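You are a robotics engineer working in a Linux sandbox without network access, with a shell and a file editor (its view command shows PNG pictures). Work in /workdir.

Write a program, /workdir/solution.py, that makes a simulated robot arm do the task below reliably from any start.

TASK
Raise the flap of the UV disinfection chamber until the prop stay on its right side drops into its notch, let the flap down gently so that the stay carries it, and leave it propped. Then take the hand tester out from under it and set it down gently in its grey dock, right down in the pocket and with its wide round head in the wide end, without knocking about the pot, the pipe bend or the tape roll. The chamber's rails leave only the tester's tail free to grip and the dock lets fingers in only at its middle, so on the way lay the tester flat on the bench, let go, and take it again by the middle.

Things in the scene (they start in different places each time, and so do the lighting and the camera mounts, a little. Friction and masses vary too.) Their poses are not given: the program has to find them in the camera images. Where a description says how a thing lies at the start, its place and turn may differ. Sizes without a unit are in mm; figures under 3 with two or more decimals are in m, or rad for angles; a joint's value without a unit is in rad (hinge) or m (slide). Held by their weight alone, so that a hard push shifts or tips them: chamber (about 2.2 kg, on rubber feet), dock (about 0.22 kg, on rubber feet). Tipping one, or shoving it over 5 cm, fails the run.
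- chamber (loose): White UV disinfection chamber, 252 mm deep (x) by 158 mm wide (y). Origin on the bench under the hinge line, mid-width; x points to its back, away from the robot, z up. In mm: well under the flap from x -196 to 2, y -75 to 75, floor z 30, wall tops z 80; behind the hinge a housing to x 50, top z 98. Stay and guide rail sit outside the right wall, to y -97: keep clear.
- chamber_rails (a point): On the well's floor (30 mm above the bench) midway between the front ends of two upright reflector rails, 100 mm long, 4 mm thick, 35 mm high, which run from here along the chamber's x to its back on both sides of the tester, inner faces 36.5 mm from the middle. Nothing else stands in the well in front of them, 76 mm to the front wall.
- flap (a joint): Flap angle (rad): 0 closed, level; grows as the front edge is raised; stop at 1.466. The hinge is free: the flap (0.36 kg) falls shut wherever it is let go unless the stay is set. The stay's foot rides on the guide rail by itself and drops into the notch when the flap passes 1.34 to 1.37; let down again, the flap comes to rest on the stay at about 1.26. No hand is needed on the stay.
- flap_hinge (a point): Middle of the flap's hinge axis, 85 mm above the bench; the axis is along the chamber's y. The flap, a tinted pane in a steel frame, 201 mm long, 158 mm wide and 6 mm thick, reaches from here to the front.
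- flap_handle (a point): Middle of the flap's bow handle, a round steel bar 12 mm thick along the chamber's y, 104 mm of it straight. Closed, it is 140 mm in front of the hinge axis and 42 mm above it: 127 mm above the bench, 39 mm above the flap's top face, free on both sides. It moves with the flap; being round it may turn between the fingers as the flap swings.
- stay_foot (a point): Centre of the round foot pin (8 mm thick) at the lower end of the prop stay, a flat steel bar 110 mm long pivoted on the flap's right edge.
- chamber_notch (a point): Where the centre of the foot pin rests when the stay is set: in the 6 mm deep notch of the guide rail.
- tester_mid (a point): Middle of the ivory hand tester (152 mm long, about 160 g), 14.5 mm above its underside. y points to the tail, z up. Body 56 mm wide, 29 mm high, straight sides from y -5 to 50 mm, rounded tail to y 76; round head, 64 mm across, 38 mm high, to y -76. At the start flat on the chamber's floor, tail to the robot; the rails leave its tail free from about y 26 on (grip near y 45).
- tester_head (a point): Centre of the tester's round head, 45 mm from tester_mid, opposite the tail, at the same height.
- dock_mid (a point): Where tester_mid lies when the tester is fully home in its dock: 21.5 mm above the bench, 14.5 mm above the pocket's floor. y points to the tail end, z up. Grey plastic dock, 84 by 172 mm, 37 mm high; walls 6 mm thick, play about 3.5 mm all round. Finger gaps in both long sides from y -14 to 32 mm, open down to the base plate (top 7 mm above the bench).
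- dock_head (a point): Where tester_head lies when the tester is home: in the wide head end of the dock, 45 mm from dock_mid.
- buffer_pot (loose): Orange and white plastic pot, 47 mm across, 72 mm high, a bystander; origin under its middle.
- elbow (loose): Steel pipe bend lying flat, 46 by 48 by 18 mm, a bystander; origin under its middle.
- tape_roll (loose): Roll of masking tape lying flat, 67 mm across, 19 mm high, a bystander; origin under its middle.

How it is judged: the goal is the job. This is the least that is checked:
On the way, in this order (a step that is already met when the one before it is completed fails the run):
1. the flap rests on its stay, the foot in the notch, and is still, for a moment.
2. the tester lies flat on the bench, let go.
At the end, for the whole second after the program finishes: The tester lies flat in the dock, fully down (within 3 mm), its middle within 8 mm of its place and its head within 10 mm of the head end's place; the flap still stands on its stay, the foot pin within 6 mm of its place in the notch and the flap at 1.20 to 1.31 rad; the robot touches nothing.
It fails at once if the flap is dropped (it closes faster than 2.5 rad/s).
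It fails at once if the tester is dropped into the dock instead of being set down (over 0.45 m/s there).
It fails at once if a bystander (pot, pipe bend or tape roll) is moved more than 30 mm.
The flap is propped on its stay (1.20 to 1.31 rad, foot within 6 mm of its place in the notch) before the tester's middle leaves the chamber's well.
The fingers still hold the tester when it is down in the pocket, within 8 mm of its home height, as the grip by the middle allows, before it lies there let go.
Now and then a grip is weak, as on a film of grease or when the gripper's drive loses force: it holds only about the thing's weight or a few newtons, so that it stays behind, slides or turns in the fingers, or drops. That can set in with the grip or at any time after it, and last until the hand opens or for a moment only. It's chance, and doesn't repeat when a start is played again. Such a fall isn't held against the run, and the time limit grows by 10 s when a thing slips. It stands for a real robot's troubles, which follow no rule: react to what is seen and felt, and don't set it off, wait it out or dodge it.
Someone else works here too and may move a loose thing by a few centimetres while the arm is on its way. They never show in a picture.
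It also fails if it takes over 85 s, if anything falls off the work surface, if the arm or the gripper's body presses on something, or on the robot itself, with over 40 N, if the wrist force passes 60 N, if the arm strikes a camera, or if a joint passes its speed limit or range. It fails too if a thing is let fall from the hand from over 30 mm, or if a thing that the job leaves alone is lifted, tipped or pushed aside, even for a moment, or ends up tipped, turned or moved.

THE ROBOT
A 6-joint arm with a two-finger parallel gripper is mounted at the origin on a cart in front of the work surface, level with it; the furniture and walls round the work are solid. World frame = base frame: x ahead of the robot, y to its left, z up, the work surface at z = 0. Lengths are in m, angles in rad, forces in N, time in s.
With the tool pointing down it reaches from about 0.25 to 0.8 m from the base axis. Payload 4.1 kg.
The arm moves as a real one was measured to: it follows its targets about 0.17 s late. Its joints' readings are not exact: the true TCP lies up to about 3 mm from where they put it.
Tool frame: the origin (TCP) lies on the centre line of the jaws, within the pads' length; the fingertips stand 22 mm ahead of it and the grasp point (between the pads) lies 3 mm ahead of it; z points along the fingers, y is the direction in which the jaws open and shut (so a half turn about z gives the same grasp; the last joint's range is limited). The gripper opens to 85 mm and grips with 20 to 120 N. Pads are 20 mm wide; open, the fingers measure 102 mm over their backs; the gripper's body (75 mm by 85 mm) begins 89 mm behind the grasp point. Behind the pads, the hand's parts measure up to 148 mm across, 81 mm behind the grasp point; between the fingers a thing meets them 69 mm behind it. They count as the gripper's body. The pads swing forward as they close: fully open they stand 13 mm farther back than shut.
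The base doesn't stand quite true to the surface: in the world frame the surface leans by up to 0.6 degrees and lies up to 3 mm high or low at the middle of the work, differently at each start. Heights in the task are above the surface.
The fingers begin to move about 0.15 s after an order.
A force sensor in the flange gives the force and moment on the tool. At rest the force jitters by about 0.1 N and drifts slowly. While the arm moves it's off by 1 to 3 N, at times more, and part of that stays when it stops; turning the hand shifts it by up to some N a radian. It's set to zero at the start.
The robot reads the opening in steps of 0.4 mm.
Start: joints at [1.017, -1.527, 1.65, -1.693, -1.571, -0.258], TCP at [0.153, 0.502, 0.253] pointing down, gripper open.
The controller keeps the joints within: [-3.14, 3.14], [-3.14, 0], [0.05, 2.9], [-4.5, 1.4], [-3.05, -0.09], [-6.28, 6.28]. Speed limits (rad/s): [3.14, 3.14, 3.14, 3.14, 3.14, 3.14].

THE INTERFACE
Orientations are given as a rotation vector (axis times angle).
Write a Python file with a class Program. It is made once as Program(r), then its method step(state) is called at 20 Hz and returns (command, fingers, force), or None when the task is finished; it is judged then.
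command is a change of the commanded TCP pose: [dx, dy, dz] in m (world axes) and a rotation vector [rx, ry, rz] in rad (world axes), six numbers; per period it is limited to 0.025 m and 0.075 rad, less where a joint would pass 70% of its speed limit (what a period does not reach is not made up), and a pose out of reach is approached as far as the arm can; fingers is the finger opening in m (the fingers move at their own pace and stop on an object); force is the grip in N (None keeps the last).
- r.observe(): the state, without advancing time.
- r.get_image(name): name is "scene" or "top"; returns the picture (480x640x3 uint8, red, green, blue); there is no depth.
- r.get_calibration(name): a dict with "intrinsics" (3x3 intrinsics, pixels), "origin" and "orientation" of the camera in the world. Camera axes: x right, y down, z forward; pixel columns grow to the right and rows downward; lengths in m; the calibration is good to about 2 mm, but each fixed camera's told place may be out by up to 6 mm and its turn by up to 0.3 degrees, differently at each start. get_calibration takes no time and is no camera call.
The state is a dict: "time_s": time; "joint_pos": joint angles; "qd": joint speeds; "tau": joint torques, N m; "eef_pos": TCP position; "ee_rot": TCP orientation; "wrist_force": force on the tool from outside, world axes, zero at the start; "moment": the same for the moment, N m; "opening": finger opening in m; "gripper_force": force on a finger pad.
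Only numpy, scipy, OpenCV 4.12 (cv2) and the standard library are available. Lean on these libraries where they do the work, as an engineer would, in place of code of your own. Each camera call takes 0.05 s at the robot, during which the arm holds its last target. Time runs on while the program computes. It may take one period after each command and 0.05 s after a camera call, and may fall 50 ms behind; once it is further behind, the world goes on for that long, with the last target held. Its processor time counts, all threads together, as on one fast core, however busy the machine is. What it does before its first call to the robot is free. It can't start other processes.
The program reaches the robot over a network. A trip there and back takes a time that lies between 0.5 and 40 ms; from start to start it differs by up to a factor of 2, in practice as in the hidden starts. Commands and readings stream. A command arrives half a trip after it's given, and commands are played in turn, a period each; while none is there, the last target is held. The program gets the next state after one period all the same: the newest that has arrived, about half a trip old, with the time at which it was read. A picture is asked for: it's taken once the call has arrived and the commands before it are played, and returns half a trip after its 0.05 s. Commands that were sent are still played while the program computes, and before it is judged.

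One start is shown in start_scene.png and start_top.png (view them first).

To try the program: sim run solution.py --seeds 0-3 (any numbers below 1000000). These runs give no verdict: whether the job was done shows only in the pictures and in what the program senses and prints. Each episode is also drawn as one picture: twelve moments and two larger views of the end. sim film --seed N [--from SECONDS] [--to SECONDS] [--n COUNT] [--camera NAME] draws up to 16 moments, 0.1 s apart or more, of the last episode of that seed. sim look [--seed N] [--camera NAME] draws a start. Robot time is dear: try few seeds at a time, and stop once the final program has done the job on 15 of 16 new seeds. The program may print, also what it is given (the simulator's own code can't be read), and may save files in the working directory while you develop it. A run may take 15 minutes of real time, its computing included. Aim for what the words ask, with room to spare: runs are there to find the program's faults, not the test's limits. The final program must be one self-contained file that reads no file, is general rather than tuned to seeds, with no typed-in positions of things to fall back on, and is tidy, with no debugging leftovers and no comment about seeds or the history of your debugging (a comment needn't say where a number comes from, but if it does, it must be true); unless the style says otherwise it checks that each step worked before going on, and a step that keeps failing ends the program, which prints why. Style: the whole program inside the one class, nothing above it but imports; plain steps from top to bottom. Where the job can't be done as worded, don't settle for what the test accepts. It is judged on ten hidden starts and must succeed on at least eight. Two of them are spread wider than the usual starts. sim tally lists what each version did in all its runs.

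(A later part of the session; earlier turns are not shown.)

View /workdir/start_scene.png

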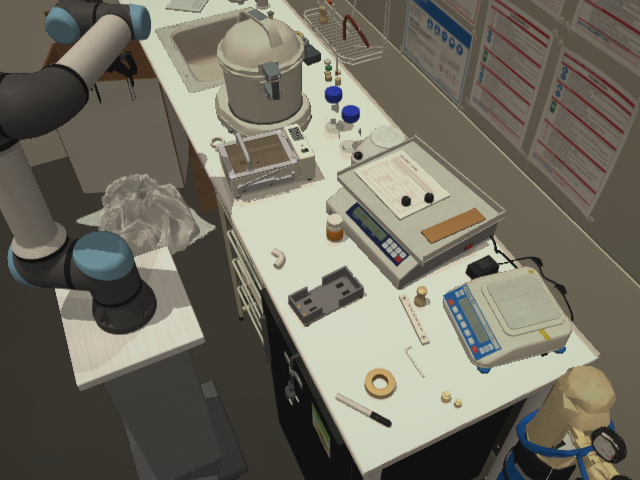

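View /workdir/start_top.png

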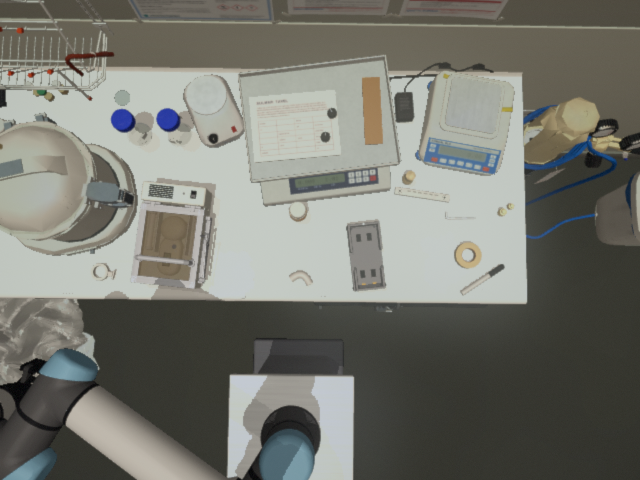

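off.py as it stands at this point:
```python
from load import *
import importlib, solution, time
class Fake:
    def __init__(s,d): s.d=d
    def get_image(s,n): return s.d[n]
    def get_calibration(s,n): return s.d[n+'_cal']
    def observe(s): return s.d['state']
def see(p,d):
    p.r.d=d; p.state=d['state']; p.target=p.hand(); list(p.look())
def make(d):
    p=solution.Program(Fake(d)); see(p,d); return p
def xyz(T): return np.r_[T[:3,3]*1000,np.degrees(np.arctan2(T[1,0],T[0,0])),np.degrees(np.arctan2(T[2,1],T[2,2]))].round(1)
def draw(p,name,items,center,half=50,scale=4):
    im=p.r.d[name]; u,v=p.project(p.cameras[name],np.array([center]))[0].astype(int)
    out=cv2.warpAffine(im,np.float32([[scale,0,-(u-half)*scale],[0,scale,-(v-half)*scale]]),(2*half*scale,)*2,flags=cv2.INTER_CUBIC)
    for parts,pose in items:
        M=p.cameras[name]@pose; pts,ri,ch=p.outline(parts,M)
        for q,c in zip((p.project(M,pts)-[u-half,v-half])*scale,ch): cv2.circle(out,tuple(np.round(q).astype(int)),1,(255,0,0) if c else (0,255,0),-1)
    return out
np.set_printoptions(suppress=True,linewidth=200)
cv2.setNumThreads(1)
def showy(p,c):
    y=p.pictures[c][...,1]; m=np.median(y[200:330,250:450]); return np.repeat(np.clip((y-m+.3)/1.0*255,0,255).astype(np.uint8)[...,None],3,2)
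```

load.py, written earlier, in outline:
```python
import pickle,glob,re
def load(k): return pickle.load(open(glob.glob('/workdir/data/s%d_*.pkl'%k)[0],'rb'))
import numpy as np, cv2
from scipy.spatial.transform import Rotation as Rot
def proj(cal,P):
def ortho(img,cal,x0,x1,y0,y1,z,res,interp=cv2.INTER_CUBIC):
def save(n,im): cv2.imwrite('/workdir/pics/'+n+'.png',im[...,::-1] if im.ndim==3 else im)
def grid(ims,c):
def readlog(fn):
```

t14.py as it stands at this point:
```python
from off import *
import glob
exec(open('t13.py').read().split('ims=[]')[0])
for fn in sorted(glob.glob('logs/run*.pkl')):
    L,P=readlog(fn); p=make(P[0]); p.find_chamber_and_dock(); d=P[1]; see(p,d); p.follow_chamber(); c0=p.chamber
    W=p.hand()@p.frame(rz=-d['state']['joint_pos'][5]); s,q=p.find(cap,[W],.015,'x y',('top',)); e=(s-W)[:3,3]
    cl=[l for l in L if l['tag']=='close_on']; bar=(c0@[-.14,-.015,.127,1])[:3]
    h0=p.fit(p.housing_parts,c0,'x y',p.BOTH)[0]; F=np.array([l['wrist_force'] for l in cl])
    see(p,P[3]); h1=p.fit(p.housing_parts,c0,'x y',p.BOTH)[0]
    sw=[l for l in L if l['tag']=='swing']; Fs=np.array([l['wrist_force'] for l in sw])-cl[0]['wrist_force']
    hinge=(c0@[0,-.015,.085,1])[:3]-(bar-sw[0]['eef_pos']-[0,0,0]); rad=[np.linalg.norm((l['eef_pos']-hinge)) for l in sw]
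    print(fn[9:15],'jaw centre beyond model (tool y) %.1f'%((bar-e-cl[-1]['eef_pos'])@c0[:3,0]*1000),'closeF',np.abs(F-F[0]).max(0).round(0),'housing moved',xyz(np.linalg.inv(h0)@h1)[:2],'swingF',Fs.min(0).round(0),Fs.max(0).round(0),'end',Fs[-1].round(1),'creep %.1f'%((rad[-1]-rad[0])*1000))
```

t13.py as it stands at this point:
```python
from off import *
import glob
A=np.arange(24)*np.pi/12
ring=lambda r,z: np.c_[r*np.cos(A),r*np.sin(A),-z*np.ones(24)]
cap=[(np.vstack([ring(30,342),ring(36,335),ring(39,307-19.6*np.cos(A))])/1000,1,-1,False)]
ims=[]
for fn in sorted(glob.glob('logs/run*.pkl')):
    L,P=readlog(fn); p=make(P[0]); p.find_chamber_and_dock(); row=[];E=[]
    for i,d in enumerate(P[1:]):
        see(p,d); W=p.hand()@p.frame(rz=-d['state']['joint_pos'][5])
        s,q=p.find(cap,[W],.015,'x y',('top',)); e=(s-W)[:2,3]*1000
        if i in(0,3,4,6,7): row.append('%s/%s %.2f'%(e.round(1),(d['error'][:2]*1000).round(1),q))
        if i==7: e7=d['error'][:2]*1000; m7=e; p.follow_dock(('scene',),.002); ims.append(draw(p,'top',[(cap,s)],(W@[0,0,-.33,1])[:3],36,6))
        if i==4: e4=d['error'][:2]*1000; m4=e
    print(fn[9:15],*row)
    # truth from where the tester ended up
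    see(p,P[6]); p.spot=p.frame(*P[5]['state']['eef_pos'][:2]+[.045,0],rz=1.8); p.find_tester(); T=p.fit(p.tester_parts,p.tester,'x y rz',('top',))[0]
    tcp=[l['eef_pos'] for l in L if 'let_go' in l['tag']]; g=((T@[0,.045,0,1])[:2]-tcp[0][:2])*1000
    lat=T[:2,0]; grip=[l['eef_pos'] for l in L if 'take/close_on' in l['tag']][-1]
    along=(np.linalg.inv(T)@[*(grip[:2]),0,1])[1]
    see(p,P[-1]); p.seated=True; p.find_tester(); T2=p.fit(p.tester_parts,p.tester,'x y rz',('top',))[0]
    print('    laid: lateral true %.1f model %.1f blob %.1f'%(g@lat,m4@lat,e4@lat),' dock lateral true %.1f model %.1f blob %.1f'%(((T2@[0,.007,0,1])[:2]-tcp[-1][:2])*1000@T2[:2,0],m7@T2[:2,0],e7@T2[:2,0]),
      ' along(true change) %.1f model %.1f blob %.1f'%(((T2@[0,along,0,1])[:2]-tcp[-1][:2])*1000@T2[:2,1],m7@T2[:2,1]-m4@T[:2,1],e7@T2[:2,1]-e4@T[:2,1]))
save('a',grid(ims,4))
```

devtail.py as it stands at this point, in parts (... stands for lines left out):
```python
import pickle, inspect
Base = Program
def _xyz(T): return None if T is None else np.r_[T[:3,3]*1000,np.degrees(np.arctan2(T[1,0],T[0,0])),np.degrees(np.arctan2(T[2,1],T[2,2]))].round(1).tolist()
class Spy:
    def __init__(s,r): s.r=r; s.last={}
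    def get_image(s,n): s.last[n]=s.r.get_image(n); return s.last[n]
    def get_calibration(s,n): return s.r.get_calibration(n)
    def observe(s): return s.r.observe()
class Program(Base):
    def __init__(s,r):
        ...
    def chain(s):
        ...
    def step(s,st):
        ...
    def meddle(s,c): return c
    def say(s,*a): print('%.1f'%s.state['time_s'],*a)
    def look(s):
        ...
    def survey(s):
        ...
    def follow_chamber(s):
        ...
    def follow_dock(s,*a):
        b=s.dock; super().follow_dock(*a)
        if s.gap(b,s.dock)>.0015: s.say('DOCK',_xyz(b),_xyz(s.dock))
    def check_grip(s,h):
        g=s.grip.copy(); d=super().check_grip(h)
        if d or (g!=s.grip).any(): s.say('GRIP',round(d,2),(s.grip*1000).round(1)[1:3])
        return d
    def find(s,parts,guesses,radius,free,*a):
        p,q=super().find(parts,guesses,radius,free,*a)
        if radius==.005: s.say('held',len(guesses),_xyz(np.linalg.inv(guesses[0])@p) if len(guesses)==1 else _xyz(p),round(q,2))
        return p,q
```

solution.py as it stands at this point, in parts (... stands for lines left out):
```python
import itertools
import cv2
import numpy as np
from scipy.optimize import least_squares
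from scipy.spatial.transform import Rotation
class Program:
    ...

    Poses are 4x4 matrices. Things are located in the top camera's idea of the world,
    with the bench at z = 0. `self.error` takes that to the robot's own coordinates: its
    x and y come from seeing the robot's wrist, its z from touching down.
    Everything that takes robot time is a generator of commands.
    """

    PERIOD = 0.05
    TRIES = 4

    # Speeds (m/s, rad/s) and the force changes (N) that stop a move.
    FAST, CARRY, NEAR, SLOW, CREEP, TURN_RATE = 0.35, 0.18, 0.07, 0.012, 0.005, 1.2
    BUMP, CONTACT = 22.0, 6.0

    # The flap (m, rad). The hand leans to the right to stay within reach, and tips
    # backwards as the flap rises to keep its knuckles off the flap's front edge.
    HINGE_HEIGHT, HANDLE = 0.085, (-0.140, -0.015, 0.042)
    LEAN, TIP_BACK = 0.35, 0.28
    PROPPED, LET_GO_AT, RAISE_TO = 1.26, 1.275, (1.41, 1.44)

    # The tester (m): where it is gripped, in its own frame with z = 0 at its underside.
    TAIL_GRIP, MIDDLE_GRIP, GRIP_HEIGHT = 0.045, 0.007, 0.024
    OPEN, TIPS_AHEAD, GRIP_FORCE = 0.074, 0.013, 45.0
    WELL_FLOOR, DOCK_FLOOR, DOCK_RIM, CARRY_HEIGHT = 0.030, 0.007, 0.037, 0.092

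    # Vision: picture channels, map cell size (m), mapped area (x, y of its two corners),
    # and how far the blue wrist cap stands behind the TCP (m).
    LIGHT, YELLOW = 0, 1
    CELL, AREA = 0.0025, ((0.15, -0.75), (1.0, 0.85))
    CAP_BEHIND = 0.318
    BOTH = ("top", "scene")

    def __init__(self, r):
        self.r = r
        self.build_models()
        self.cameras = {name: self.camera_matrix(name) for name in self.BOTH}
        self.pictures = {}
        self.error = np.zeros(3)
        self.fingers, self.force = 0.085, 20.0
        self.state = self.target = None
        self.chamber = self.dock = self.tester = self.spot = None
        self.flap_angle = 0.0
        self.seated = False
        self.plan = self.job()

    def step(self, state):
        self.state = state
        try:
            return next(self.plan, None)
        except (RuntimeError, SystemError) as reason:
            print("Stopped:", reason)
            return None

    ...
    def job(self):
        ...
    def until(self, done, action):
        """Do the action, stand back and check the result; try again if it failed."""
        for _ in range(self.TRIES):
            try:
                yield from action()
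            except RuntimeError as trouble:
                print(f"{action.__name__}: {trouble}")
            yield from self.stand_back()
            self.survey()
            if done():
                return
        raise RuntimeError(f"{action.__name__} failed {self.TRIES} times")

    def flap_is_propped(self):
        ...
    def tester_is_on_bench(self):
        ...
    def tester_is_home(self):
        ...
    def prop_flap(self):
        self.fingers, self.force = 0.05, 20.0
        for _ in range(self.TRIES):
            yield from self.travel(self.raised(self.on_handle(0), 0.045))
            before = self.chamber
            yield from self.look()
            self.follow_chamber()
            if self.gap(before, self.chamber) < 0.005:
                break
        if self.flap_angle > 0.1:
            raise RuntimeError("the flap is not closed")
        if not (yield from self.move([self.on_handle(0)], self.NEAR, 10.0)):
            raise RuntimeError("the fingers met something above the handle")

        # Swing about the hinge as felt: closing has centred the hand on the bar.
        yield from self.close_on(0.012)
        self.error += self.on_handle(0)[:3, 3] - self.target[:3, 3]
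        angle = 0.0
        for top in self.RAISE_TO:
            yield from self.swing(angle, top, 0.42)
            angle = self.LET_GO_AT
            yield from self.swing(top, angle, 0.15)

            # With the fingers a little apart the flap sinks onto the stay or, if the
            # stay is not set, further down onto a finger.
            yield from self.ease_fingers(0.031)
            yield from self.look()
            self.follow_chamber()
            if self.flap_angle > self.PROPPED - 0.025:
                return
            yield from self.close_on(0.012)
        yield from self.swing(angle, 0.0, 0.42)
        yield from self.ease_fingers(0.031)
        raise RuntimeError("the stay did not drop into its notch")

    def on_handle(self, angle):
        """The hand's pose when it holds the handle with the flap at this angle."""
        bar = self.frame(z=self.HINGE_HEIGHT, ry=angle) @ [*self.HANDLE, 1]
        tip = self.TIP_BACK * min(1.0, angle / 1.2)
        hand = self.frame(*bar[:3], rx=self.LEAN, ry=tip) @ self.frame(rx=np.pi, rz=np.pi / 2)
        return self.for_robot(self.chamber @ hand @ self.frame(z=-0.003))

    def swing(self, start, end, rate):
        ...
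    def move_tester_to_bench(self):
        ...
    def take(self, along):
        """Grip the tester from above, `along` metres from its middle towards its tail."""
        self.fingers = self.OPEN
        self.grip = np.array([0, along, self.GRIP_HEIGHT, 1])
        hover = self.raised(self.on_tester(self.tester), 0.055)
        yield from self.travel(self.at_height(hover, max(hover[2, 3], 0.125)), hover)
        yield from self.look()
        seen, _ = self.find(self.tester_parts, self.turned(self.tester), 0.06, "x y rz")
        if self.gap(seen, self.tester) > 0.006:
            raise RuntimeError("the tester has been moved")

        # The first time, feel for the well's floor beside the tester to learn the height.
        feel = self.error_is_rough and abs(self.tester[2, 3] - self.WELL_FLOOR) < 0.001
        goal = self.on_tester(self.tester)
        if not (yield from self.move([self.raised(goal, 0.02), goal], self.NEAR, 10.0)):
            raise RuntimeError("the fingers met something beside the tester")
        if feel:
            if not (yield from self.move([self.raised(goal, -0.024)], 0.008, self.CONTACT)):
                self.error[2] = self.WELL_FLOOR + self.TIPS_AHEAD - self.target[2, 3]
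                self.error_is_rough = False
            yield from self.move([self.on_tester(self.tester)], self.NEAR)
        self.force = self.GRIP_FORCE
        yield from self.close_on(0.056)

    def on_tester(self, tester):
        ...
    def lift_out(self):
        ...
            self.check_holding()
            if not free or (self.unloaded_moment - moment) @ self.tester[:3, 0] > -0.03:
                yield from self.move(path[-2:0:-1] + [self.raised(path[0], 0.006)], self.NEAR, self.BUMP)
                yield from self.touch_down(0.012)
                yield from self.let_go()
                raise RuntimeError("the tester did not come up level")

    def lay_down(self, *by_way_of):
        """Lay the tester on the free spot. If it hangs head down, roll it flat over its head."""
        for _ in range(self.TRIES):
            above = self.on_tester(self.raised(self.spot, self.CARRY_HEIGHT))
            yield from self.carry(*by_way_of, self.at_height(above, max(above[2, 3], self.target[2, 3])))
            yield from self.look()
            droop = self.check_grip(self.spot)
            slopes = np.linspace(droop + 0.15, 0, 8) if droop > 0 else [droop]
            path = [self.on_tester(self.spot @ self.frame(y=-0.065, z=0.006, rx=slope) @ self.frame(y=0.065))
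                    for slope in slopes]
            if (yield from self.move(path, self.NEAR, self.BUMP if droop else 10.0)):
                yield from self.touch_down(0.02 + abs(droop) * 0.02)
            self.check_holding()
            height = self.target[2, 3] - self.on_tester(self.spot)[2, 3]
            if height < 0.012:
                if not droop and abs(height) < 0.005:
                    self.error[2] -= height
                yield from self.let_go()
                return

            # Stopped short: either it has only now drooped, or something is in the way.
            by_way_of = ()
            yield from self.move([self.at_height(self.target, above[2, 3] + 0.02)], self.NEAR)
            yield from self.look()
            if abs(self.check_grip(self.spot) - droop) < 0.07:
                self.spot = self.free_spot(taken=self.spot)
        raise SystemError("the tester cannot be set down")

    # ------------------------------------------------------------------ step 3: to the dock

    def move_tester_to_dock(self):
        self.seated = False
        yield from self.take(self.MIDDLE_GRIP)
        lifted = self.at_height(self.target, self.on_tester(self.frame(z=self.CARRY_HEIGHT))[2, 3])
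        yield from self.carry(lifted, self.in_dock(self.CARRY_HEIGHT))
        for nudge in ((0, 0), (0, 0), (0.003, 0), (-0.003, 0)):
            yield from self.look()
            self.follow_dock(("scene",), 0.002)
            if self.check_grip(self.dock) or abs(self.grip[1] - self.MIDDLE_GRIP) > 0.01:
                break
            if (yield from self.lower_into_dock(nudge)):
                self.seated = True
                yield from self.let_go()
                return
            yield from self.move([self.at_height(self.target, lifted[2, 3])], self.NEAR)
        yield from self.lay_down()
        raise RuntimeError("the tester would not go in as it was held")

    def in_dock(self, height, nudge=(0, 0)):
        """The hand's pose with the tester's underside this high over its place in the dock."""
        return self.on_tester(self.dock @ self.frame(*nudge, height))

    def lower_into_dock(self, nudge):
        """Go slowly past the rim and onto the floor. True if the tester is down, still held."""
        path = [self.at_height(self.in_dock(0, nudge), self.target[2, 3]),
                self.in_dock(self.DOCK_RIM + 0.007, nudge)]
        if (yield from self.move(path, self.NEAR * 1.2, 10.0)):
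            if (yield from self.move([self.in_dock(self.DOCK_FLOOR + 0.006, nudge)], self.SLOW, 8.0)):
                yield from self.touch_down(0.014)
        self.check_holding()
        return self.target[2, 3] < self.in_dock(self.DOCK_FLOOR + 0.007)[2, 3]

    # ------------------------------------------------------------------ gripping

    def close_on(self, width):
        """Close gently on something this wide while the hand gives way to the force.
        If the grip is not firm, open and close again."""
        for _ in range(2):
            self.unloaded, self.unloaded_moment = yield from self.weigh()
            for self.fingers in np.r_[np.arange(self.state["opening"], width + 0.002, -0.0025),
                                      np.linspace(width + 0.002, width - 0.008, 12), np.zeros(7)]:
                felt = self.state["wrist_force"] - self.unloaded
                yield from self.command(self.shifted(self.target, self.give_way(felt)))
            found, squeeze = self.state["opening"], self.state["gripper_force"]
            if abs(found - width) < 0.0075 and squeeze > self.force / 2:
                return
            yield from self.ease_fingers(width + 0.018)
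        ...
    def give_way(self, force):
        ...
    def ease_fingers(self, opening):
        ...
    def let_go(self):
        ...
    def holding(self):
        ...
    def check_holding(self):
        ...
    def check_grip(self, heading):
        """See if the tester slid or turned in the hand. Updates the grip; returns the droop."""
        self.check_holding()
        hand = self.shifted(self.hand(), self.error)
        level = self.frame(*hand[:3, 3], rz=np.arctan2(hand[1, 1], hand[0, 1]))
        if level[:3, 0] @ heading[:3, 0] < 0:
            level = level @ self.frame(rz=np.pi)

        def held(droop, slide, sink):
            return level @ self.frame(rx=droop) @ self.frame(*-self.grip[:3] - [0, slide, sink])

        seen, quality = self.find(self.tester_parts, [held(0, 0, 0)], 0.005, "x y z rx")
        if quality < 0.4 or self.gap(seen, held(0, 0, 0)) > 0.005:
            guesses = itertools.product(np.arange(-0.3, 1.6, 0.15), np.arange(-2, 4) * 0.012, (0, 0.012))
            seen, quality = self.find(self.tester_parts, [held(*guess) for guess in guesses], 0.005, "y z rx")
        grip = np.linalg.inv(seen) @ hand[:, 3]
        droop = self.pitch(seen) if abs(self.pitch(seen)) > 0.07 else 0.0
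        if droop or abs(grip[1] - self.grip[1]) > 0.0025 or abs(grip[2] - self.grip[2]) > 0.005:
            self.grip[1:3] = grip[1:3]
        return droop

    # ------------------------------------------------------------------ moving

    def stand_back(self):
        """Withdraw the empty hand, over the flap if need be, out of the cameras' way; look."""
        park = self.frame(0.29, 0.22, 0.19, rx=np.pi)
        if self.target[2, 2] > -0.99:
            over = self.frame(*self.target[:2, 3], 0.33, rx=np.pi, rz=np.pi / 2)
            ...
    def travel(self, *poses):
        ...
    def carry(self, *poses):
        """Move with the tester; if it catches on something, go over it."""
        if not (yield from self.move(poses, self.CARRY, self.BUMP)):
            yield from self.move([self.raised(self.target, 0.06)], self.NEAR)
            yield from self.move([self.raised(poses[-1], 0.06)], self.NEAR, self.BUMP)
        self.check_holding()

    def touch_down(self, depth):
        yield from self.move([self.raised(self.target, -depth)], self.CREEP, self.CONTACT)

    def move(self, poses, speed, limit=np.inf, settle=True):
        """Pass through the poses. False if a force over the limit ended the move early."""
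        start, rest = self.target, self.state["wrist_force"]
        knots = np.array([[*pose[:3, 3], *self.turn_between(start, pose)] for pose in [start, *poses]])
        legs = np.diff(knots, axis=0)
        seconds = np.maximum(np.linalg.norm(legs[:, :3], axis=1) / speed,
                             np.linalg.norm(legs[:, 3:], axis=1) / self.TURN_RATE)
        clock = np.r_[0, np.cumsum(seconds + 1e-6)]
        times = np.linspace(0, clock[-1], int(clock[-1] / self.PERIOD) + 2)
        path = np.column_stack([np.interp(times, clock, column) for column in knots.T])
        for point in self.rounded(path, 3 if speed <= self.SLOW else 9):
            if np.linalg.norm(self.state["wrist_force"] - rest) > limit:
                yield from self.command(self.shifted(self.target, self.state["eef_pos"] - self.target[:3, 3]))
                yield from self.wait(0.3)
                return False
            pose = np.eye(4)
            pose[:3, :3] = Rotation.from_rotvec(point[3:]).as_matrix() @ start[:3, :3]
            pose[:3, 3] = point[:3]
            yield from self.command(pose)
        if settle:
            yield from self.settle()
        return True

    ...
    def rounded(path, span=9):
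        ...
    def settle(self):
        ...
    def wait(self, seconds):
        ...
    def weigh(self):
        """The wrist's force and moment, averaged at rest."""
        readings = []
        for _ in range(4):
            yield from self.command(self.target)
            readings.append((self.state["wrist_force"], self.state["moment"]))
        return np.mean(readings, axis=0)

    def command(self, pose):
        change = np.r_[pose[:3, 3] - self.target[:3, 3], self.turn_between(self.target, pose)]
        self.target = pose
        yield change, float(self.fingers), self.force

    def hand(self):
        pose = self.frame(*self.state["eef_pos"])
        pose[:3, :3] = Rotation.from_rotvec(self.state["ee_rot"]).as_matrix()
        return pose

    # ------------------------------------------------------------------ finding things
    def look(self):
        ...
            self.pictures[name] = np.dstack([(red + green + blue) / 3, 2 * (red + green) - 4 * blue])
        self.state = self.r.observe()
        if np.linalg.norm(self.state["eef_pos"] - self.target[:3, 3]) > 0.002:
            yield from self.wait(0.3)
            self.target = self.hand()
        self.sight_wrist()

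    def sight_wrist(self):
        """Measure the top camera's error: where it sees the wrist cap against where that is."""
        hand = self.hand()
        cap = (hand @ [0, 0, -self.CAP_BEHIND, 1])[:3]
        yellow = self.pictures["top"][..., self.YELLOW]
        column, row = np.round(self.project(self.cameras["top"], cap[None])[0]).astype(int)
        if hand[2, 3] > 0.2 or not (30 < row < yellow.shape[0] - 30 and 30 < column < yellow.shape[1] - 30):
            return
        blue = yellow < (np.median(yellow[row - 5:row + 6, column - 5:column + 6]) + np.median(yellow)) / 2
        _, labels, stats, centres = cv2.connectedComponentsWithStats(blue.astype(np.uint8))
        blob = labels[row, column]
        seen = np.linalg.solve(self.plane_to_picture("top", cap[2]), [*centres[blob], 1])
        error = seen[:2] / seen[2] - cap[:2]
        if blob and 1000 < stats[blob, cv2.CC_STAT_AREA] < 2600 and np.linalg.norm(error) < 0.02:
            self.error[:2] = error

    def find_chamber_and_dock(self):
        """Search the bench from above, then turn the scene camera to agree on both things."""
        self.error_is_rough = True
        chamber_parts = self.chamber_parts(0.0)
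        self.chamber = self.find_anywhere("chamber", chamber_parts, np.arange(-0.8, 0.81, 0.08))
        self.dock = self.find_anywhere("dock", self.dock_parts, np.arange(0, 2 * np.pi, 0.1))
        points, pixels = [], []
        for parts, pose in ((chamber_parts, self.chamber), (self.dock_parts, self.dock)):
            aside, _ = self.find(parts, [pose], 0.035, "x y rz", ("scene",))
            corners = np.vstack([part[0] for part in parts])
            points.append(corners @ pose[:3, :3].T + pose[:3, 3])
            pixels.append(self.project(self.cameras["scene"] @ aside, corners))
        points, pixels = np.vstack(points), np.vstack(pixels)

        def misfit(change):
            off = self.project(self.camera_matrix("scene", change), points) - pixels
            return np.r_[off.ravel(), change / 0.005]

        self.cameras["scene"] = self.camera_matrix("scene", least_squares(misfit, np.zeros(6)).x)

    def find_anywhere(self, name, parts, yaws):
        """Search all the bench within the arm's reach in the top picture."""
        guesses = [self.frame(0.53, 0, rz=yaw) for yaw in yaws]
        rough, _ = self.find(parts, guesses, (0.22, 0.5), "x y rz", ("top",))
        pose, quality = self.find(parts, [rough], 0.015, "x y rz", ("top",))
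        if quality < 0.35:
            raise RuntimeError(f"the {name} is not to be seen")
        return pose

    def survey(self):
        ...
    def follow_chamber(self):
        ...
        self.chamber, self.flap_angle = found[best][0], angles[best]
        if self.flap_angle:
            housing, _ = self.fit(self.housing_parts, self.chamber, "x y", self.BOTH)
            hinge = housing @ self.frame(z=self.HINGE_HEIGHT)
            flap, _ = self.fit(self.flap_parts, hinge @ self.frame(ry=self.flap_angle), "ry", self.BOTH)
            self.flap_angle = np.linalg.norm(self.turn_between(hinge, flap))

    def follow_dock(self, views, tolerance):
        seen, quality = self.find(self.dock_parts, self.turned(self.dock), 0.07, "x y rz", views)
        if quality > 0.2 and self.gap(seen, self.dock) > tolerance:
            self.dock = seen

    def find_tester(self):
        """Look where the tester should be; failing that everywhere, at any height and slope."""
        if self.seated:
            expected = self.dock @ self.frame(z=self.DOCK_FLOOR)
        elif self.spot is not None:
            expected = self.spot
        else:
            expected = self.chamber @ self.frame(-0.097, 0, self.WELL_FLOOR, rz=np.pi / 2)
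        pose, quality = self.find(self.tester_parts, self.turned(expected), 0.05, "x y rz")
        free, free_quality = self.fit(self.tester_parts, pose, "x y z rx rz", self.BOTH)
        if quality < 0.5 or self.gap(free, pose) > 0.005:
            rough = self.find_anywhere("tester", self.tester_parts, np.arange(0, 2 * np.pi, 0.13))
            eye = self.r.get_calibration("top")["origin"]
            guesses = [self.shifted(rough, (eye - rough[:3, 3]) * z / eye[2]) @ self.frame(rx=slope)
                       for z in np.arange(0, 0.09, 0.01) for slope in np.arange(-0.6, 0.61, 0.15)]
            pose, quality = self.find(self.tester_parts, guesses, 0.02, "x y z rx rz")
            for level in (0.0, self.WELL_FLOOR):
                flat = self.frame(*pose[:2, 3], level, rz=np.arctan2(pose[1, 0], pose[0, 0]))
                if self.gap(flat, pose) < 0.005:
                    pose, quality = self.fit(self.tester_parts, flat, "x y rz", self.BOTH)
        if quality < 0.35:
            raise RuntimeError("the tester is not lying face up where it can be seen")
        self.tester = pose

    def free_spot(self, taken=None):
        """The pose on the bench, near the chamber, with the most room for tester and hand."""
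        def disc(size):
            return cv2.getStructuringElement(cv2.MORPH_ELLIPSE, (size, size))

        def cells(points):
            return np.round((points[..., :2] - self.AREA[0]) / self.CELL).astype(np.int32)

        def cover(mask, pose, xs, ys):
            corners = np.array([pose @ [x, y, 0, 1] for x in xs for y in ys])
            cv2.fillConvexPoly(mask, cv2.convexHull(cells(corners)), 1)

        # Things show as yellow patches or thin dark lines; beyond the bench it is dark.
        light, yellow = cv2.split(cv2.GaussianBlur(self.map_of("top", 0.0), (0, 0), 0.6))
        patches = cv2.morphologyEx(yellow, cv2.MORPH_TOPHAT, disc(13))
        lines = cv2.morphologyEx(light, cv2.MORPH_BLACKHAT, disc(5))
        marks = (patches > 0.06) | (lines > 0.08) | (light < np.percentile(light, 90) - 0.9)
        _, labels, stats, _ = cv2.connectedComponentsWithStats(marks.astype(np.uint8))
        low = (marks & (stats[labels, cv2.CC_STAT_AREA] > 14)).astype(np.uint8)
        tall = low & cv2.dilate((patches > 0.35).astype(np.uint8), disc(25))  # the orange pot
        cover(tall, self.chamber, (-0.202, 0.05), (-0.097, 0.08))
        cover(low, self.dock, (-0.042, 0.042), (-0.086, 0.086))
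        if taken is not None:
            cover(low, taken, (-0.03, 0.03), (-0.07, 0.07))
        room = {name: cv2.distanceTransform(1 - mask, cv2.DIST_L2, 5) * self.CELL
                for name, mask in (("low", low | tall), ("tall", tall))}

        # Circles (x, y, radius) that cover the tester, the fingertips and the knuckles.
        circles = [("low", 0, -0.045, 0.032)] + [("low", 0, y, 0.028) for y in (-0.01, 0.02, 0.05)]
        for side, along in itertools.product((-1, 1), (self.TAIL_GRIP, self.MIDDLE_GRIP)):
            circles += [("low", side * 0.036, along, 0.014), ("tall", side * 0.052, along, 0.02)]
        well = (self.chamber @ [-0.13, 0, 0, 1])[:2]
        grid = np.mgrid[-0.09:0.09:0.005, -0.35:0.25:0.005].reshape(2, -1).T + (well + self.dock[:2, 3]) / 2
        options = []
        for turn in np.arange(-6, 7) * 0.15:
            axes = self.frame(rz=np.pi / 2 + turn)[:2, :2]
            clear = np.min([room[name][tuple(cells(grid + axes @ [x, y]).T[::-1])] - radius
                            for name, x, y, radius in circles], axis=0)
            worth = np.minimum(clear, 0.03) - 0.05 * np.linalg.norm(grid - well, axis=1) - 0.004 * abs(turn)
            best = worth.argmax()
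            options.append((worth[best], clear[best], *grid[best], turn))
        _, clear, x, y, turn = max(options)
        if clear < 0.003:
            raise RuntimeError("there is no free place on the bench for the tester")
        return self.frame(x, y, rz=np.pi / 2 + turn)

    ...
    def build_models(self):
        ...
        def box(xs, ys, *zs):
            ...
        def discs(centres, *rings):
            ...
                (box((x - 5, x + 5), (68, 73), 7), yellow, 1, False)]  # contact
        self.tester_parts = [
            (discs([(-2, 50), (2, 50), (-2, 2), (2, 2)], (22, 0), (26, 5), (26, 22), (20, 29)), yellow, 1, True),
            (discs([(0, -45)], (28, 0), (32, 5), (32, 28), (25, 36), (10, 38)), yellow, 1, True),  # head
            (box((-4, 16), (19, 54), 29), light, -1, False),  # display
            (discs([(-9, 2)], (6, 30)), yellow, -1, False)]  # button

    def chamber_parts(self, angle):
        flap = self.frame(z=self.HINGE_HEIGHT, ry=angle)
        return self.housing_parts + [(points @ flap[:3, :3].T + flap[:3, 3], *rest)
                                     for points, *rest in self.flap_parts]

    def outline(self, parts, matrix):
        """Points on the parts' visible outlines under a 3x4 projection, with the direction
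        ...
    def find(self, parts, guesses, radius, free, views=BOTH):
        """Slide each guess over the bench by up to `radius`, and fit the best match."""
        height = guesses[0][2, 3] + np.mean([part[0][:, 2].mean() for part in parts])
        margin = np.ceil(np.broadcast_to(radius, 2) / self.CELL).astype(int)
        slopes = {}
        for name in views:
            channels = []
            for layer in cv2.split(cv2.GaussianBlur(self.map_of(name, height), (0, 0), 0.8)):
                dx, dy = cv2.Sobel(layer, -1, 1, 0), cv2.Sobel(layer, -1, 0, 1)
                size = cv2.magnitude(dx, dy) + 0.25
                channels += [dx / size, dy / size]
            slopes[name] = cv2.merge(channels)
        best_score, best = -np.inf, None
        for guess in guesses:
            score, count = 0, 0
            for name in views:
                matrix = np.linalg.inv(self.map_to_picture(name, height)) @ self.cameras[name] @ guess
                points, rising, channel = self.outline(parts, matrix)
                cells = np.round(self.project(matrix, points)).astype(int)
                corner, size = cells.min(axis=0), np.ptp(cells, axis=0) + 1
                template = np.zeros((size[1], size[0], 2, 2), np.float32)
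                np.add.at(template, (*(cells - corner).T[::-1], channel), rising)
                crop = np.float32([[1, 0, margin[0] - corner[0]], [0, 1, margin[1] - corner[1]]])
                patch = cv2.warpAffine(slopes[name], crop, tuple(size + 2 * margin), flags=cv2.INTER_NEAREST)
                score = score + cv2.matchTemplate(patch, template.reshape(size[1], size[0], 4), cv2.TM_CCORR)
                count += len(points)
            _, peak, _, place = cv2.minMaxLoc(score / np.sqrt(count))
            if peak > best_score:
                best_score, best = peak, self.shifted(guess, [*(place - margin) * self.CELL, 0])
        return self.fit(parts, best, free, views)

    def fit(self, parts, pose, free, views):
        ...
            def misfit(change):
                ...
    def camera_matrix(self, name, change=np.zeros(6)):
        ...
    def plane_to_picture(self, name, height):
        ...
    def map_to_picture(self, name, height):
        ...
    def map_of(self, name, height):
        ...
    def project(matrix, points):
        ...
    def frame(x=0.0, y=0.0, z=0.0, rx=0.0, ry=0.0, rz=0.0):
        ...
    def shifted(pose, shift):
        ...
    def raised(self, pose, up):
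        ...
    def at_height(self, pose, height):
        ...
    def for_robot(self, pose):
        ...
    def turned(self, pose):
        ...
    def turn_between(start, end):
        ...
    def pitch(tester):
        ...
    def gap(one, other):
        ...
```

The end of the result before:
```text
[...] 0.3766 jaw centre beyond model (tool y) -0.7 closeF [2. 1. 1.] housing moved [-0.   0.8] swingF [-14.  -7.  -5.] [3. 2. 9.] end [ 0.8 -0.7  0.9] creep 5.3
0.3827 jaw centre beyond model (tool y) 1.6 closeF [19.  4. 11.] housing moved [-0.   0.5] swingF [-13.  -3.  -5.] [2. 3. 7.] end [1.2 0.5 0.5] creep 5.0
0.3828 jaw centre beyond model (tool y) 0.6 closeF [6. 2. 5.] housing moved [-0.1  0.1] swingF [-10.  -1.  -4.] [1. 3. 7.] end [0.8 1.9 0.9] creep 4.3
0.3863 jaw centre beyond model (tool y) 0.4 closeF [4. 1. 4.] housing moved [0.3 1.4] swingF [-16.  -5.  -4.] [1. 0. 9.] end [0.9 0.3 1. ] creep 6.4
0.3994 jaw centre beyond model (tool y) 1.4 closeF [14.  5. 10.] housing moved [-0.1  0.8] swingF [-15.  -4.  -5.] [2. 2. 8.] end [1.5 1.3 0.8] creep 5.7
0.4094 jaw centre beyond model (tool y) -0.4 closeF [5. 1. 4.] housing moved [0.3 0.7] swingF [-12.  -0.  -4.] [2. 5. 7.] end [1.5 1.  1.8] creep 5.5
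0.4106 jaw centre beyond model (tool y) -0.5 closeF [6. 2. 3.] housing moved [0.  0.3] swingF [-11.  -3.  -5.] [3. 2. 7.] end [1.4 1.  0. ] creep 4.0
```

```bash
cd /workdir; python3 - <<'E'
s=open('solution.py').read()
def between(a,b,new):
    global s
    i=s.index(a); j=s.index(b,i); s=s[:i]+new+s[j:]
between('    def sight_wrist(','    def find_chamber_and_dock(','''    def sight_wrist(self):
        """Measure the top camera's error: where it sees the wrist cap against where that is."""
        wrist = self.hand() @ self.frame(rz=-self.state["joint_pos"][5])
        if wrist[2, 3] < 0.2:
            seen, quality = self.find(self.cap_parts, [wrist], 0.02, "x y", ("top",))
            if quality > 0.6:
                self.error[:2] = (seen - wrist)[:2, 3] + self.trim

''')
s=s.replace('''    # Vision: picture channels, map cell size (m), mapped area (x, y of its two corners),
    # and how far the blue wrist cap stands behind the TCP (m).
''','''    # Vision: picture channels, map cell size (m) and mapped area (x, y of two corners).
''').replace("    CAP_BEHIND = 0.318\n","")
s=s.replace("        self.error = np.zeros(3)\n","        self.error, self.trim = np.zeros(3), np.zeros(2)\n")
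s=s.replace('''
    def chamber_parts(self''','''
        # The blue cap on top of the robot's wrist; its lower edge is cut on the slant.
        cap = discs([(0, -2)], (30, -342), (36, -335), (39, -307))
        cap[-20:, 2] += cap[-20:, 0] / 2
        self.cap_parts = [(cap, yellow, -1, False)]

    def chamber_parts(self''')
s=s.replace("height = guesses[0][2, 3] + np.mean([part[0][:, 2].mean() for part in parts])","height = (guesses[0] @ [*np.mean([part[0].mean(axis=0) for part in parts], axis=0), 1])[2]")
open('solution.py','w').write(s)
E
cat > t15.py <<'E'
from off import *
import glob
R=[]
for fn in sorted(glob.glob('logs/run*.pkl')):
    L,P=readlog(fn); p=make(P[0]); p.find_chamber_and_dock()
    tcp=[l['eef_pos'] for l in L if 'let_go' in l['tag']]; grip=[l['eef_pos'] for l in L if 'take/close_on' in l['tag']][-1]
    see(p,P[5]); e5=p.error[:2].copy()
    see(p,P[6]); p.spot=p.frame(*P[5]['state']['eef_pos'][:2]+[.045,0],rz=1.8); p.find_tester(); T=p.tester
    res=((T@[0,.045,0,1])[:2]-tcp[0][:2]-e5)@T[:2,0]
    see(p,P[-1]); p.follow_dock(p.BOTH,0); p.seated=True; p.find_tester(); T2=p.fit(p.tester_parts,p.tester,'x y rz',('top',))[0]
    row=[res*1000]
    for w in (0,1):
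        p.trim=w*res*T[:2,0]
        see(p,P[7]); along=(np.linalg.inv(T)@[*(grip[:2]+p.error[:2]),0,1])[1]
        see(p,P[8]); p.error[2]=P[8]['error'][2]; hand=p.shifted(p.hand(),p.error)
        level=p.frame(*hand[:3,3],rz=np.arctan2(hand[1,1],hand[0,1]))
        if level[:3,0]@p.dock[:3,0]<0: level=level@p.frame(rz=np.pi)
        nom=level@p.frame(0,-along,-.024); truth=np.linalg.inv(T2)@[*(tcp[-1][:2]+p.error[:2]),0,1]
        s,q=p.find(p.tester_parts,[nom],.002,'y z rx',('scene',)); s,q=p.fit(p.tester_parts,nom,'y z rx',('scene',)); g=np.linalg.inv(s)@hand[:,3]
        row+=[truth[0]*1000,(truth[1]-along)*1000,(truth[1]-g[1])*1000,g[2]*1000-24,np.degrees(p.pitch(s)),q]
    R.append(row)
print('trim | lat along_nom along_seen dz pitch q | same with trim'); print(np.round(R,1)); print(np.sqrt(np.mean(np.square(R),0)).round(2))
E
python3 t15.py
```

```text
trim | lat along_nom along_seen dz pitch q | same with trim
[[-0.3  0.3 -1.8 -0.8  1.   0.1  0.7  0.  -2.  -0.8  0.7  0.1  0.8]
 [ 0.9 -0.6 -1.3  0.6 -1.6  1.1  0.8  0.3 -1.5 -0.8  0.5  1.2  0.8]
 [ 0.  -1.1 -1.2  0.4  1.6  0.4  0.7 -1.1 -1.2  0.4  1.6  0.4  0.7]
 [-0.5  0.3  0.9  0.8  3.8 -0.3  0.8  0.   0.5  0.8  3.4 -0.2  0.8]
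 [-2.6  2.1 -0.1 -1.9  4.3 -1.5  0.8 -0.  -1.5 -0.8  1.1 -1.5  0.7]
 [-0.9  0.5 -0.5 -1.8  3.1  0.6  0.8 -0.4 -0.7 -1.   1.7  0.6  0.8]
 [-0.3  1.7 -1.1 -1.8  4.5  1.3  0.8  1.5 -1.2 -1.6  4.2  1.3  0.8]
 [ 2.1  0.2 -1.8 -1.8  3.9  1.7  0.8  2.2 -1.3 -3.   7.1  1.6  0.8]]
[1.26 1.08 1.24 1.36 3.25 1.05 0.78 1.03 1.31 1.38 3.29 1.01 0.78]
```

```bash
cd /workdir; cat > t16.py <<'E'
from off import *
import glob
for fn in sorted(glob.glob('logs/run*.pkl')):
    L,P=readlog(fn); out=[]
    for tag in('lay_down/touch_down','lower_into_dock/touch_down'):
        S=[l for l in L if l['tag']==tag]; F=np.array([l['wrist_force'] for l in S]); M=np.array([l['moment'] for l in S]); F-=F[0]; M-=M[0]
        for i in (np.argmax(np.linalg.norm(F,axis=1)>8),F[:,2].argmax()):
            f,m=F[i],M[i]; d=.186+.024; out.append('F%s c%s'%(f.round(0),(np.array([-(m[1]+d*f[0]),m[0]-d*f[1]])/f[2]*1000).round(0)))
    p=make(P[0]); p.find_chamber_and_dock(); r=[]
    for i in(3,6):
        see(p,P[i]); 
        if i==6: p.spot=p.frame(*P[5]['state']['eef_pos'][:2]+[.045,0],rz=1.8)
        p.survey(); see(p,P[i+1])
        for v in(p.BOTH,('scene',)):
            s,q=p.find(p.tester_parts,p.turned(p.tester),.06,'x y rz',v); r.append('%.1f/%.2f'%(p.gap(s,p.tester)*1000,q))
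    print(*out,r)
E
python3 t16.py
```

```text
F[-6.  1. 14.] c[-33.  -2.] F[-10.   1.  21.] c[-39.   1.] F[-4.  3. 11.] c[-39.   4.] F[-6.  4. 17.] c[-42.  12.] ['0.7/0.58', '3.0/0.65', '0.5/0.67', '0.4/0.87']
F[-4. -0.  9.] c[-12.  -1.] F[-8.  0. 16.] c[-25.  -5.] F[-5.  2. 12.] c[-30.  14.] F[-5.  3. 12.] c[-31.  16.] ['1.7/0.55', '1.6/0.72', '0.6/0.68', '0.5/0.95']
F[-7.  1. 16.] c[-44.   3.] F[-12.   1.  25.] c[-43.   4.] F[-4.  3. 11.] c[-47.   2.] F[-4.  3. 11.] c[-47.   2.] ['1.5/0.56', '1.4/0.68', '0.9/0.68', '0.7/0.86']
F[-4. -0.  9.] c[-24.  10.] F[-9.  0. 18.] c[-42.  11.] F[0. 0. 0.] c[nan nan] F[-0.  0.  0.] c[26. -7.] ['1.4/0.64', '1.8/0.70', '1.9/0.70', '1.7/0.90']
F[-5.  0.  9.] c[-27.  -4.] F[-8.  1. 15.] c[-32. -10.] F[-3.  2.  8.] c[-21.  43.] F[-6.  3. 14.] c[-32.  45.] ['1.3/0.47', '1.7/0.55', '0.6/0.68', '0.5/0.95']
F[-6. -0. 12.] c[-22.  -2.] F[-9.  0. 18.] c[-31.  -3.] F[-5.  3. 11.] c[-27.  12.] F[-6.  3. 12.] c[-26.  11.] ['1.1/0.51', '3.0/0.52', '0.9/0.69', '0.2/0.95']
F[-4. -1. 10.] c[-41.  24.] F[-8. -1. 18.] c[-46.  20.] F[-4.  3. 10.] c[-42.   8.] F[-6.  4. 14.] c[-42.   8.] ['1.1/0.56', '2.4/0.55', '1.6/0.66', '1.5/0.88']
F[-5. -0. 11.] c[-39.  17.] F[-9. -0. 20.] c[-43.  17.] F[-5.  4. 11.] c[-31.  13.] F[-5.  4. 11.] c[-31.  13.] ['0.8/0.57', '2.1/0.60', '0.6/0.68', '1.4/0.92']
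/workdir/t16.py:8: RuntimeWarning: invalid value encountered in divide
  f,m=F[i],M[i]; d=.186+.024; out.append('F%s c%s'%(f.round(0),(np.array([-(m[1]+d*f[0]),m[0]-d*f[1]])/f[2]*1000).round(0)))
```

```bash
cd /workdir; cat > t17.py <<'E'
from off import *
import glob
for fn in sorted(glob.glob('logs/run*.pkl')):
    L,P=readlog(fn); S=[l for l in L if l['tag']=='take' and l['time_s']<26]; F=np.array([l['wrist_force'] for l in S]); M=np.array([l['moment'] for l in S]); i=F[:,2].argmax()
    R=Rot.from_rotvec(S[i]['ee_rot']).as_matrix(); f=R.T@(F[i]-F[i-12]); m=R.T@(M[i]-M[i-12]); print(f.round(1),m.round(2),'d',round(m[1]/f[0],3))
E
python3 t17.py
```

```text
[ -8.8   3.2 -19.3] [-0.22 -2.57 -0.32] d 0.293
[ -8.7   2.2 -18.9] [-0.03 -2.57 -0.34] d 0.294
[ -6.9   3.5 -15.7] [-0.35 -2.03 -0.26] d 0.295
[ -8.4   3.  -17.8] [-0.28 -2.54 -0.22] d 0.302
[ -7.4   2.7 -15.1] [-0.27 -2.13 -0.28] d 0.288
[ -7.    2.  -15.8] [-0.08 -2.14 -0.27] d 0.306
[ -4.7   2.7 -13. ] [-0.42 -1.59 -0.17] d 0.341
[ -7.8   2.1 -17.3] [-0.01 -2.37 -0.31] d 0.302
```

```bash
cd /workdir; python3 - <<'E'
s=open('solution.py').read()
def between(a,b,new):
    global s
    i=s.index(a); j=s.index(b,i); s=s[:i]+new+s[j:]
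def rep(a,b):
    global s
    assert a in s,a
    s=s.replace(a,b)
rep("self.error, self.trim = np.zeros(3), np.zeros(2)","self.error, self.height_known = np.zeros(3), False")
rep(" + self.trim","")
rep("        self.error_is_rough = True\n","")
rep("self.error_is_rough = False","self.height_known = True")
rep("feel = self.error_is_rough and","feel = not self.height_known and")
rep('''    PERIOD = 0.05
''','''    class Setback(Exception):
        """A step went wrong with the hand empty; another try may mend it."""

    class GiveUp(Exception):
        """The job cannot be finished."""

    PERIOD = 0.05
''')
rep("except (RuntimeError, SystemError) as reason:","except (self.Setback, self.GiveUp) as reason:")
rep("except RuntimeError as trouble","except self.Setback as trouble")
rep("raise SystemError(","raise self.GiveUp(")
rep('raise RuntimeError(f"{action','raise self.GiveUp(f"{action')
rep('raise RuntimeError(f"the {name} is','raise self.GiveUp(f"the {name} is')
rep('raise RuntimeError("the tester is not lying','raise self.GiveUp("the tester is not lying')
rep('raise RuntimeError("there is no free','raise self.GiveUp("there is no free')
rep("raise RuntimeError(","raise self.Setback(")
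rep("np.arange(-6, 7) * 0.15","np.arange(-6, 5) * 0.15")
rep("self.frame(z=-0.003))","self.frame(z=-0.002))")
between('    def lay_down(','    # ------------------------------------------------------------------ gripping','''    def lay_down(self, *by_way_of):
        """Lay the tester on the free spot. If it hangs head down, roll it flat over its head."""
        for _ in range(self.TRIES):
            above = self.on_tester(self.raised(self.spot, self.CARRY_HEIGHT))
            yield from self.carry(*by_way_of, self.at_height(above, max(above[2, 3], self.target[2, 3])))
            yield from self.look()
            droop = self.check_grip(self.spot)
            slopes = np.linspace(droop + 0.15, 0, 8) if droop > 0 else [droop]
            path = [self.on_tester(self.spot @ self.frame(y=-0.065, z=0.007, rx=slope) @ self.frame(y=0.065))
                    for slope in slopes]
            touched = not (yield from self.move(path, self.NEAR, self.BUMP if droop else 10.0))
            touched = touched or (yield from self.touch_down(0.03))
            self.check_holding()
            if touched and self.target[2, 3] < self.on_tester(self.spot)[2, 3] + 0.011:
                if not droop and self.grip[2] < self.GRIP_HEIGHT + 0.006:
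                    self.error[2] = self.GRIP_HEIGHT + 0.001 - self.target[2, 3]
                yield from self.let_go()
                return

            # Stopped short: either it has only now drooped, or something is in the way.
            by_way_of = ()
            yield from self.move([self.at_height(self.target, above[2, 3] + 0.02)], self.NEAR)
            yield from self.look()
            if abs(self.check_grip(self.spot) - droop) < 0.07:
                self.spot = self.free_spot(taken=self.spot)
        raise self.GiveUp("the tester cannot be set down on the bench")

    # ------------------------------------------------------------------ step 3: to the dock

    def move_tester_to_dock(self):
        self.seated = False
        yield from self.take(self.MIDDLE_GRIP)
        high = self.in_dock(self.CARRY_HEIGHT)
        yield from self.carry(self.at_height(self.target, max(high[2, 3], self.target[2, 3] + 0.04)), high)
        nudge = np.zeros(2)
        for _ in range(self.TRIES):
            yield from self.look()
            if self.follow_dock(("scene",), 0.0025):
                nudge[:] = 0
            if self.check_grip(self.dock) or abs(self.grip[1] - self.MIDDLE_GRIP) > 0.008:
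                break
            if (yield from self.lower_into_dock(nudge)):
                self.seated = True
                yield from self.let_go()
                return
            nudge += self.away_from_rim()
            yield from self.move([self.at_height(self.target, high[2, 3])], self.CARRY)
        yield from self.lay_down()
        raise self.Setback("the tester would not go in as it was held")

    def in_dock(self, height, nudge=(0, 0)):
        """The hand's pose with the tester's underside this high over its place in the dock."""
        return self.on_tester(self.dock @ self.frame(*nudge, height))

    def lower_into_dock(self, nudge):
        """Go slowly past the rim and onto the floor. True if the tester is down, still held."""
        path = [self.at_height(self.in_dock(0, nudge), self.target[2, 3]),
                self.in_dock(self.DOCK_RIM + 0.006, nudge)]
        touched = not (yield from self.move(path, self.NEAR * 1.3, 10.0))
        touched = touched or not (yield from self.move([self.in_dock(self.DOCK_FLOOR + 0.004, nudge)], self.SLOW, 8.0))
        touched = touched or (yield from self.touch_down(0.016))
        self.check_holding()
        return touched and self.target[2, 3] < self.in_dock(self.DOCK_FLOOR + 0.006)[2, 3]

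    def away_from_rim(self):
        """A small step (dock x, y) away from where the wrist felt the tester touch."""
        force, moment = self.blow @ self.dock[:3, :3]
        lever = self.SENSOR_BEHIND + self.grip[2]
        x, y = np.array([-moment[1] - lever * force[0], moment[0] - lever * force[1]]) / max(force[2], 1.0)
        return -0.003 * np.sign([x, y]) * [abs(x) > 0.016, abs(y + self.grip[1]) > 0.062]

''')
rep("    BUMP, CONTACT = 22.0, 6.0\n","    BUMP, CONTACT = 22.0, 6.0\n    SENSOR_BEHIND = 0.286  # the wrist moment is about a point this far behind the TCP (m)\n")
rep('''    def touch_down(self, depth):
        yield from self.move([self.raised(self.target, -depth)], self.CREEP, self.CONTACT)
''','''    def touch_down(self, depth):
        """Creep down by at most this much. True if that ended on contact."""
        return not (yield from self.move([self.raised(self.target, -depth)], self.CREEP, self.CONTACT))
''')
rep('start, rest = self.target, self.state["wrist_force"]','start, rest = self.target, self.wrench()')
rep('''            if np.linalg.norm(self.state["wrist_force"] - rest) > limit:
''','''            self.blow = self.wrench() - rest
            if np.linalg.norm(self.blow[0]) > limit:
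''')
rep('readings.append((self.state["wrist_force"], self.state["moment"]))','readings.append(self.wrench())')
rep('''    def hand(self):''','''    def wrench(self):
        return np.array([self.state["wrist_force"], self.state["moment"]])

    def hand(self):''')
between('        seen, quality = self.find(self.tester_parts, [held(0','    # ------------------------------------------------------------------ moving','''        seen, quality = self.fit(self.tester_parts, held(0, 0, 0.002), "y z rx", ("scene",))
        if quality < 0.6:
            guesses = itertools.product(np.arange(-0.3, 1.6, 0.15), np.arange(-2, 4) * 0.01, (0, 0.01))
            seen, quality = self.find(self.tester_parts, [held(*guess) for guess in guesses], 0.0025, "y z rx", ("scene",))
        if quality < 0.3:
            return 0.0
        grip = np.linalg.inv(seen) @ hand[:, 3]
        droop = self.pitch(seen) if abs(self.pitch(seen)) > 0.07 else 0.0
        self.grip[2] = max(grip[2], self.GRIP_HEIGHT)
        if droop or abs(grip[1] - self.grip[1]) > 0.004:
            self.grip[1] = grip[1]
        return droop

''')
between('    def follow_dock(','    def find_tester(','''    def follow_dock(self, views, tolerance):
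        """Find the dock near where it was. True if it has moved by more than the tolerance."""
        seen, quality = self.find(self.dock_parts, self.turned(self.dock), 0.07, "x y rz", views)
        moved = quality > 0.2 and self.gap(seen, self.dock) > tolerance
        if moved:
            self.dock = seen
        return moved

''')
open('solution.py','w').write(s)
s=open('devtail.py').read()
rep("b=s.dock; super().follow_dock(*a)","b=s.dock; r=super().follow_dock(*a)")
rep("s.say('DOCK',_xyz(b),_xyz(s.dock))","s.say('DOCK',_xyz(b),_xyz(s.dock))\n        return r")
rep("if d or (g!=s.grip).any(): s.say(","s.say(")
s=s[:s.index("    def find(s,")]+'''    def find(s,parts,guesses,radius,free,*a):
        p,q=super().find(parts,guesses,radius,free,*a)
        if radius==.0025: s.say('wide held',_xyz(p),round(q,2))
        return p,q
    def away_from_rim(s):
        n=super().away_from_rim(); s.say('RIM',s.blow.round(2).tolist(),n,'z',round(s.target[2,3]+s.error[2]-s.grip[2],4)); return n
'''
open('devtail.py','w').write(s)
E
cat > faults.py <<'E'

Dev = Program
class Program(Dev):
    """fault injection for development"""
    def __init__(s,r):
        super().__init__(r); s.fault=FAULTS[('%.4f'%r.get_calibration('top')['origin'][0])]; print('FAULT',s.fault)
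        s.grips=0; s.t0=None; s.w=None; s.over=False; s.gone=0
        if s.fault[0]=='stay': s.RAISE_TO=(1.30,1.41)
    def close_on(s,w):
        yield from super().close_on(w); s.grips+=1
        if s.fault[0]=='weak' and s.grips==s.fault[1]: s.t0=s.state['time_s']+s.fault[2]; s.width=w
    def in_dock(s,h,nudge=(0,0)):
        return super().in_dock(h,np.add(nudge,s.fault[1]) if s.fault[0]=='dock' else nudge)
    def meddle(s,c):
        if s.t0 is None or s.over or s.state['time_s']<s.t0: return c
        if c[1]>.01 or s.state['time_s']>s.t0+s.fault[3]: s.over=True; return c
        if s.w is None: s.say('WEAK now',s.tag)
        s.w=s.fault[4]; s.gone=s.gone+1 if s.state['gripper_force']<.05 else 0
        if s.gone>8: s.over=True
        return c[0],s.w,c[2]
E
cat > mkf.sh <<'E'
(cat solution.py devtail.py; echo "FAULTS=$1"; cat faults.py) > fault.py
E
python3 -c "
from load import *
print({k:'%.4f'%load(k)['top_cal']['origin'][0] for k in range(16)})"
grep -n "" /dev/null; python3 - <<'E'
import sys; sys.path.insert(0,'/workdir')
from load import *
L,P=readlog('/workdir/logs/run_0.4094.pkl')
for l in L:
    if 'let_go' in l['tag'] or l['tag']=='take/close_on' and l['time_s']>30: print(l['tag'],round(l['w'],4),round(l['opening'],4),round(l['gripper_force'],1))
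E
```

```text
{0: '0.3994', 1: '0.4106', 2: '0.3827', 3: '0.3863', 4: '0.4094', 5: '0.3758', 6: '0.3936', 7: '0.3937', 8: '0.3794', 9: '0.3828', 10: '0.3980', 11: '0.3710', 12: '0.3707', 13: '0.3688', 14: '0.4075', 15: '0.3766'}
let_go/ease_fingers 0.0519 0.0519 47.5
let_go/ease_fingers 0.0539 0.0519 47.5
let_go/ease_fingers 0.0559 0.0519 47.5
let_go/ease_fingers 0.0579 0.0519 47.5
let_go/ease_fingers 0.0599 0.0519 47.5
let_go/ease_fingers 0.0619 0.0539 22.8
let_go/ease_fingers 0.064 0.0558 1.4
let_go/ease_fingers 0.066 0.0578 0.0
let_go/ease_fingers 0.068 0.0598 0.0
let_go/ease_fingers 0.07 0.0618 0.0
let_go/ease_fingers 0.07 0.0638 0.0
let_go/ease_fingers 0.07 0.0657 0.0
let_go/ease_fingers 0.07 0.0677 0.0
let_go/ease_fingers 0.07 0.0697 0.0
let_go/ease_fingers 0.07 0.0701 0.0
take/close_on 0.0741 0.0741 0.0
take/close_on 0.0716 0.0741 0.0
take/close_on 0.0691 0.0741 0.0
take/close_on 0.0666 0.0741 0.0
take/close_on 0.0641 0.0741 0.0
take/close_on 0.0616 0.0717 0.0
take/close_on 0.0591 0.0693 0.0
take/close_on 0.058 0.0669 0.0
take/close_on 0.0571 0.0642 0.0
take/close_on 0.0562 0.0618 0.0
take/close_on 0.0553 0.0594 0.0
take/close_on 0.0544 0.0582 0.0
take/close_on 0.0535 0.057 0.4
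take/close_on 0.0525 0.0562 0.8
take/close_on 0.0516 0.0554 0.9
take/close_on 0.0507 0.0546 4.4
take/close_on 0.0498 0.0539 13.0
take/close_on 0.0489 0.0531 22.5
take/close_on 0.048 0.0523 32.4
take/close_on 0.0 0.0515 42.6
take/close_on 0.0 0.0515 44.3
take/close_on 0.0 0.0515 45.6
take/close_on 0.0 0.0511 46.6
take/close_on 0.0 0.0511 46.7
take/close_on 0.0 0.0511 46.7
take/close_on 0.0 0.0511 46.7
let_go/ease_fingers 0.0511 0.0511 47.3
let_go/ease_fingers 0.0532 0.0511 47.3
let_go/ease_fingers 0.0553 0.0511 47.3
let_go/ease_fingers 0.0574 0.0511 47.3
let_go/ease_fingers 0.0595 0.0511 47.3
let_go/ease_fingers 0.0616 0.0531 19.8
let_go/ease_fingers 0.0637 0.055 0.0
let_go/ease_fingers 0.0658 0.0574 0.0
let_go/ease_fingers 0.0679 0.0594 0.0
let_go/ease_fingers 0.07 0.0614 0.0
let_go/ease_fingers 0.07 0.0634 0.0
let_go/ease_fingers 0.07 0.0657 0.0
let_go/ease_fingers 0.07 0.0677 0.0
let_go/ease_fingers 0.07 0.0697 0.0
let_go/ease_fingers 0.07 0.0701 0.0
```

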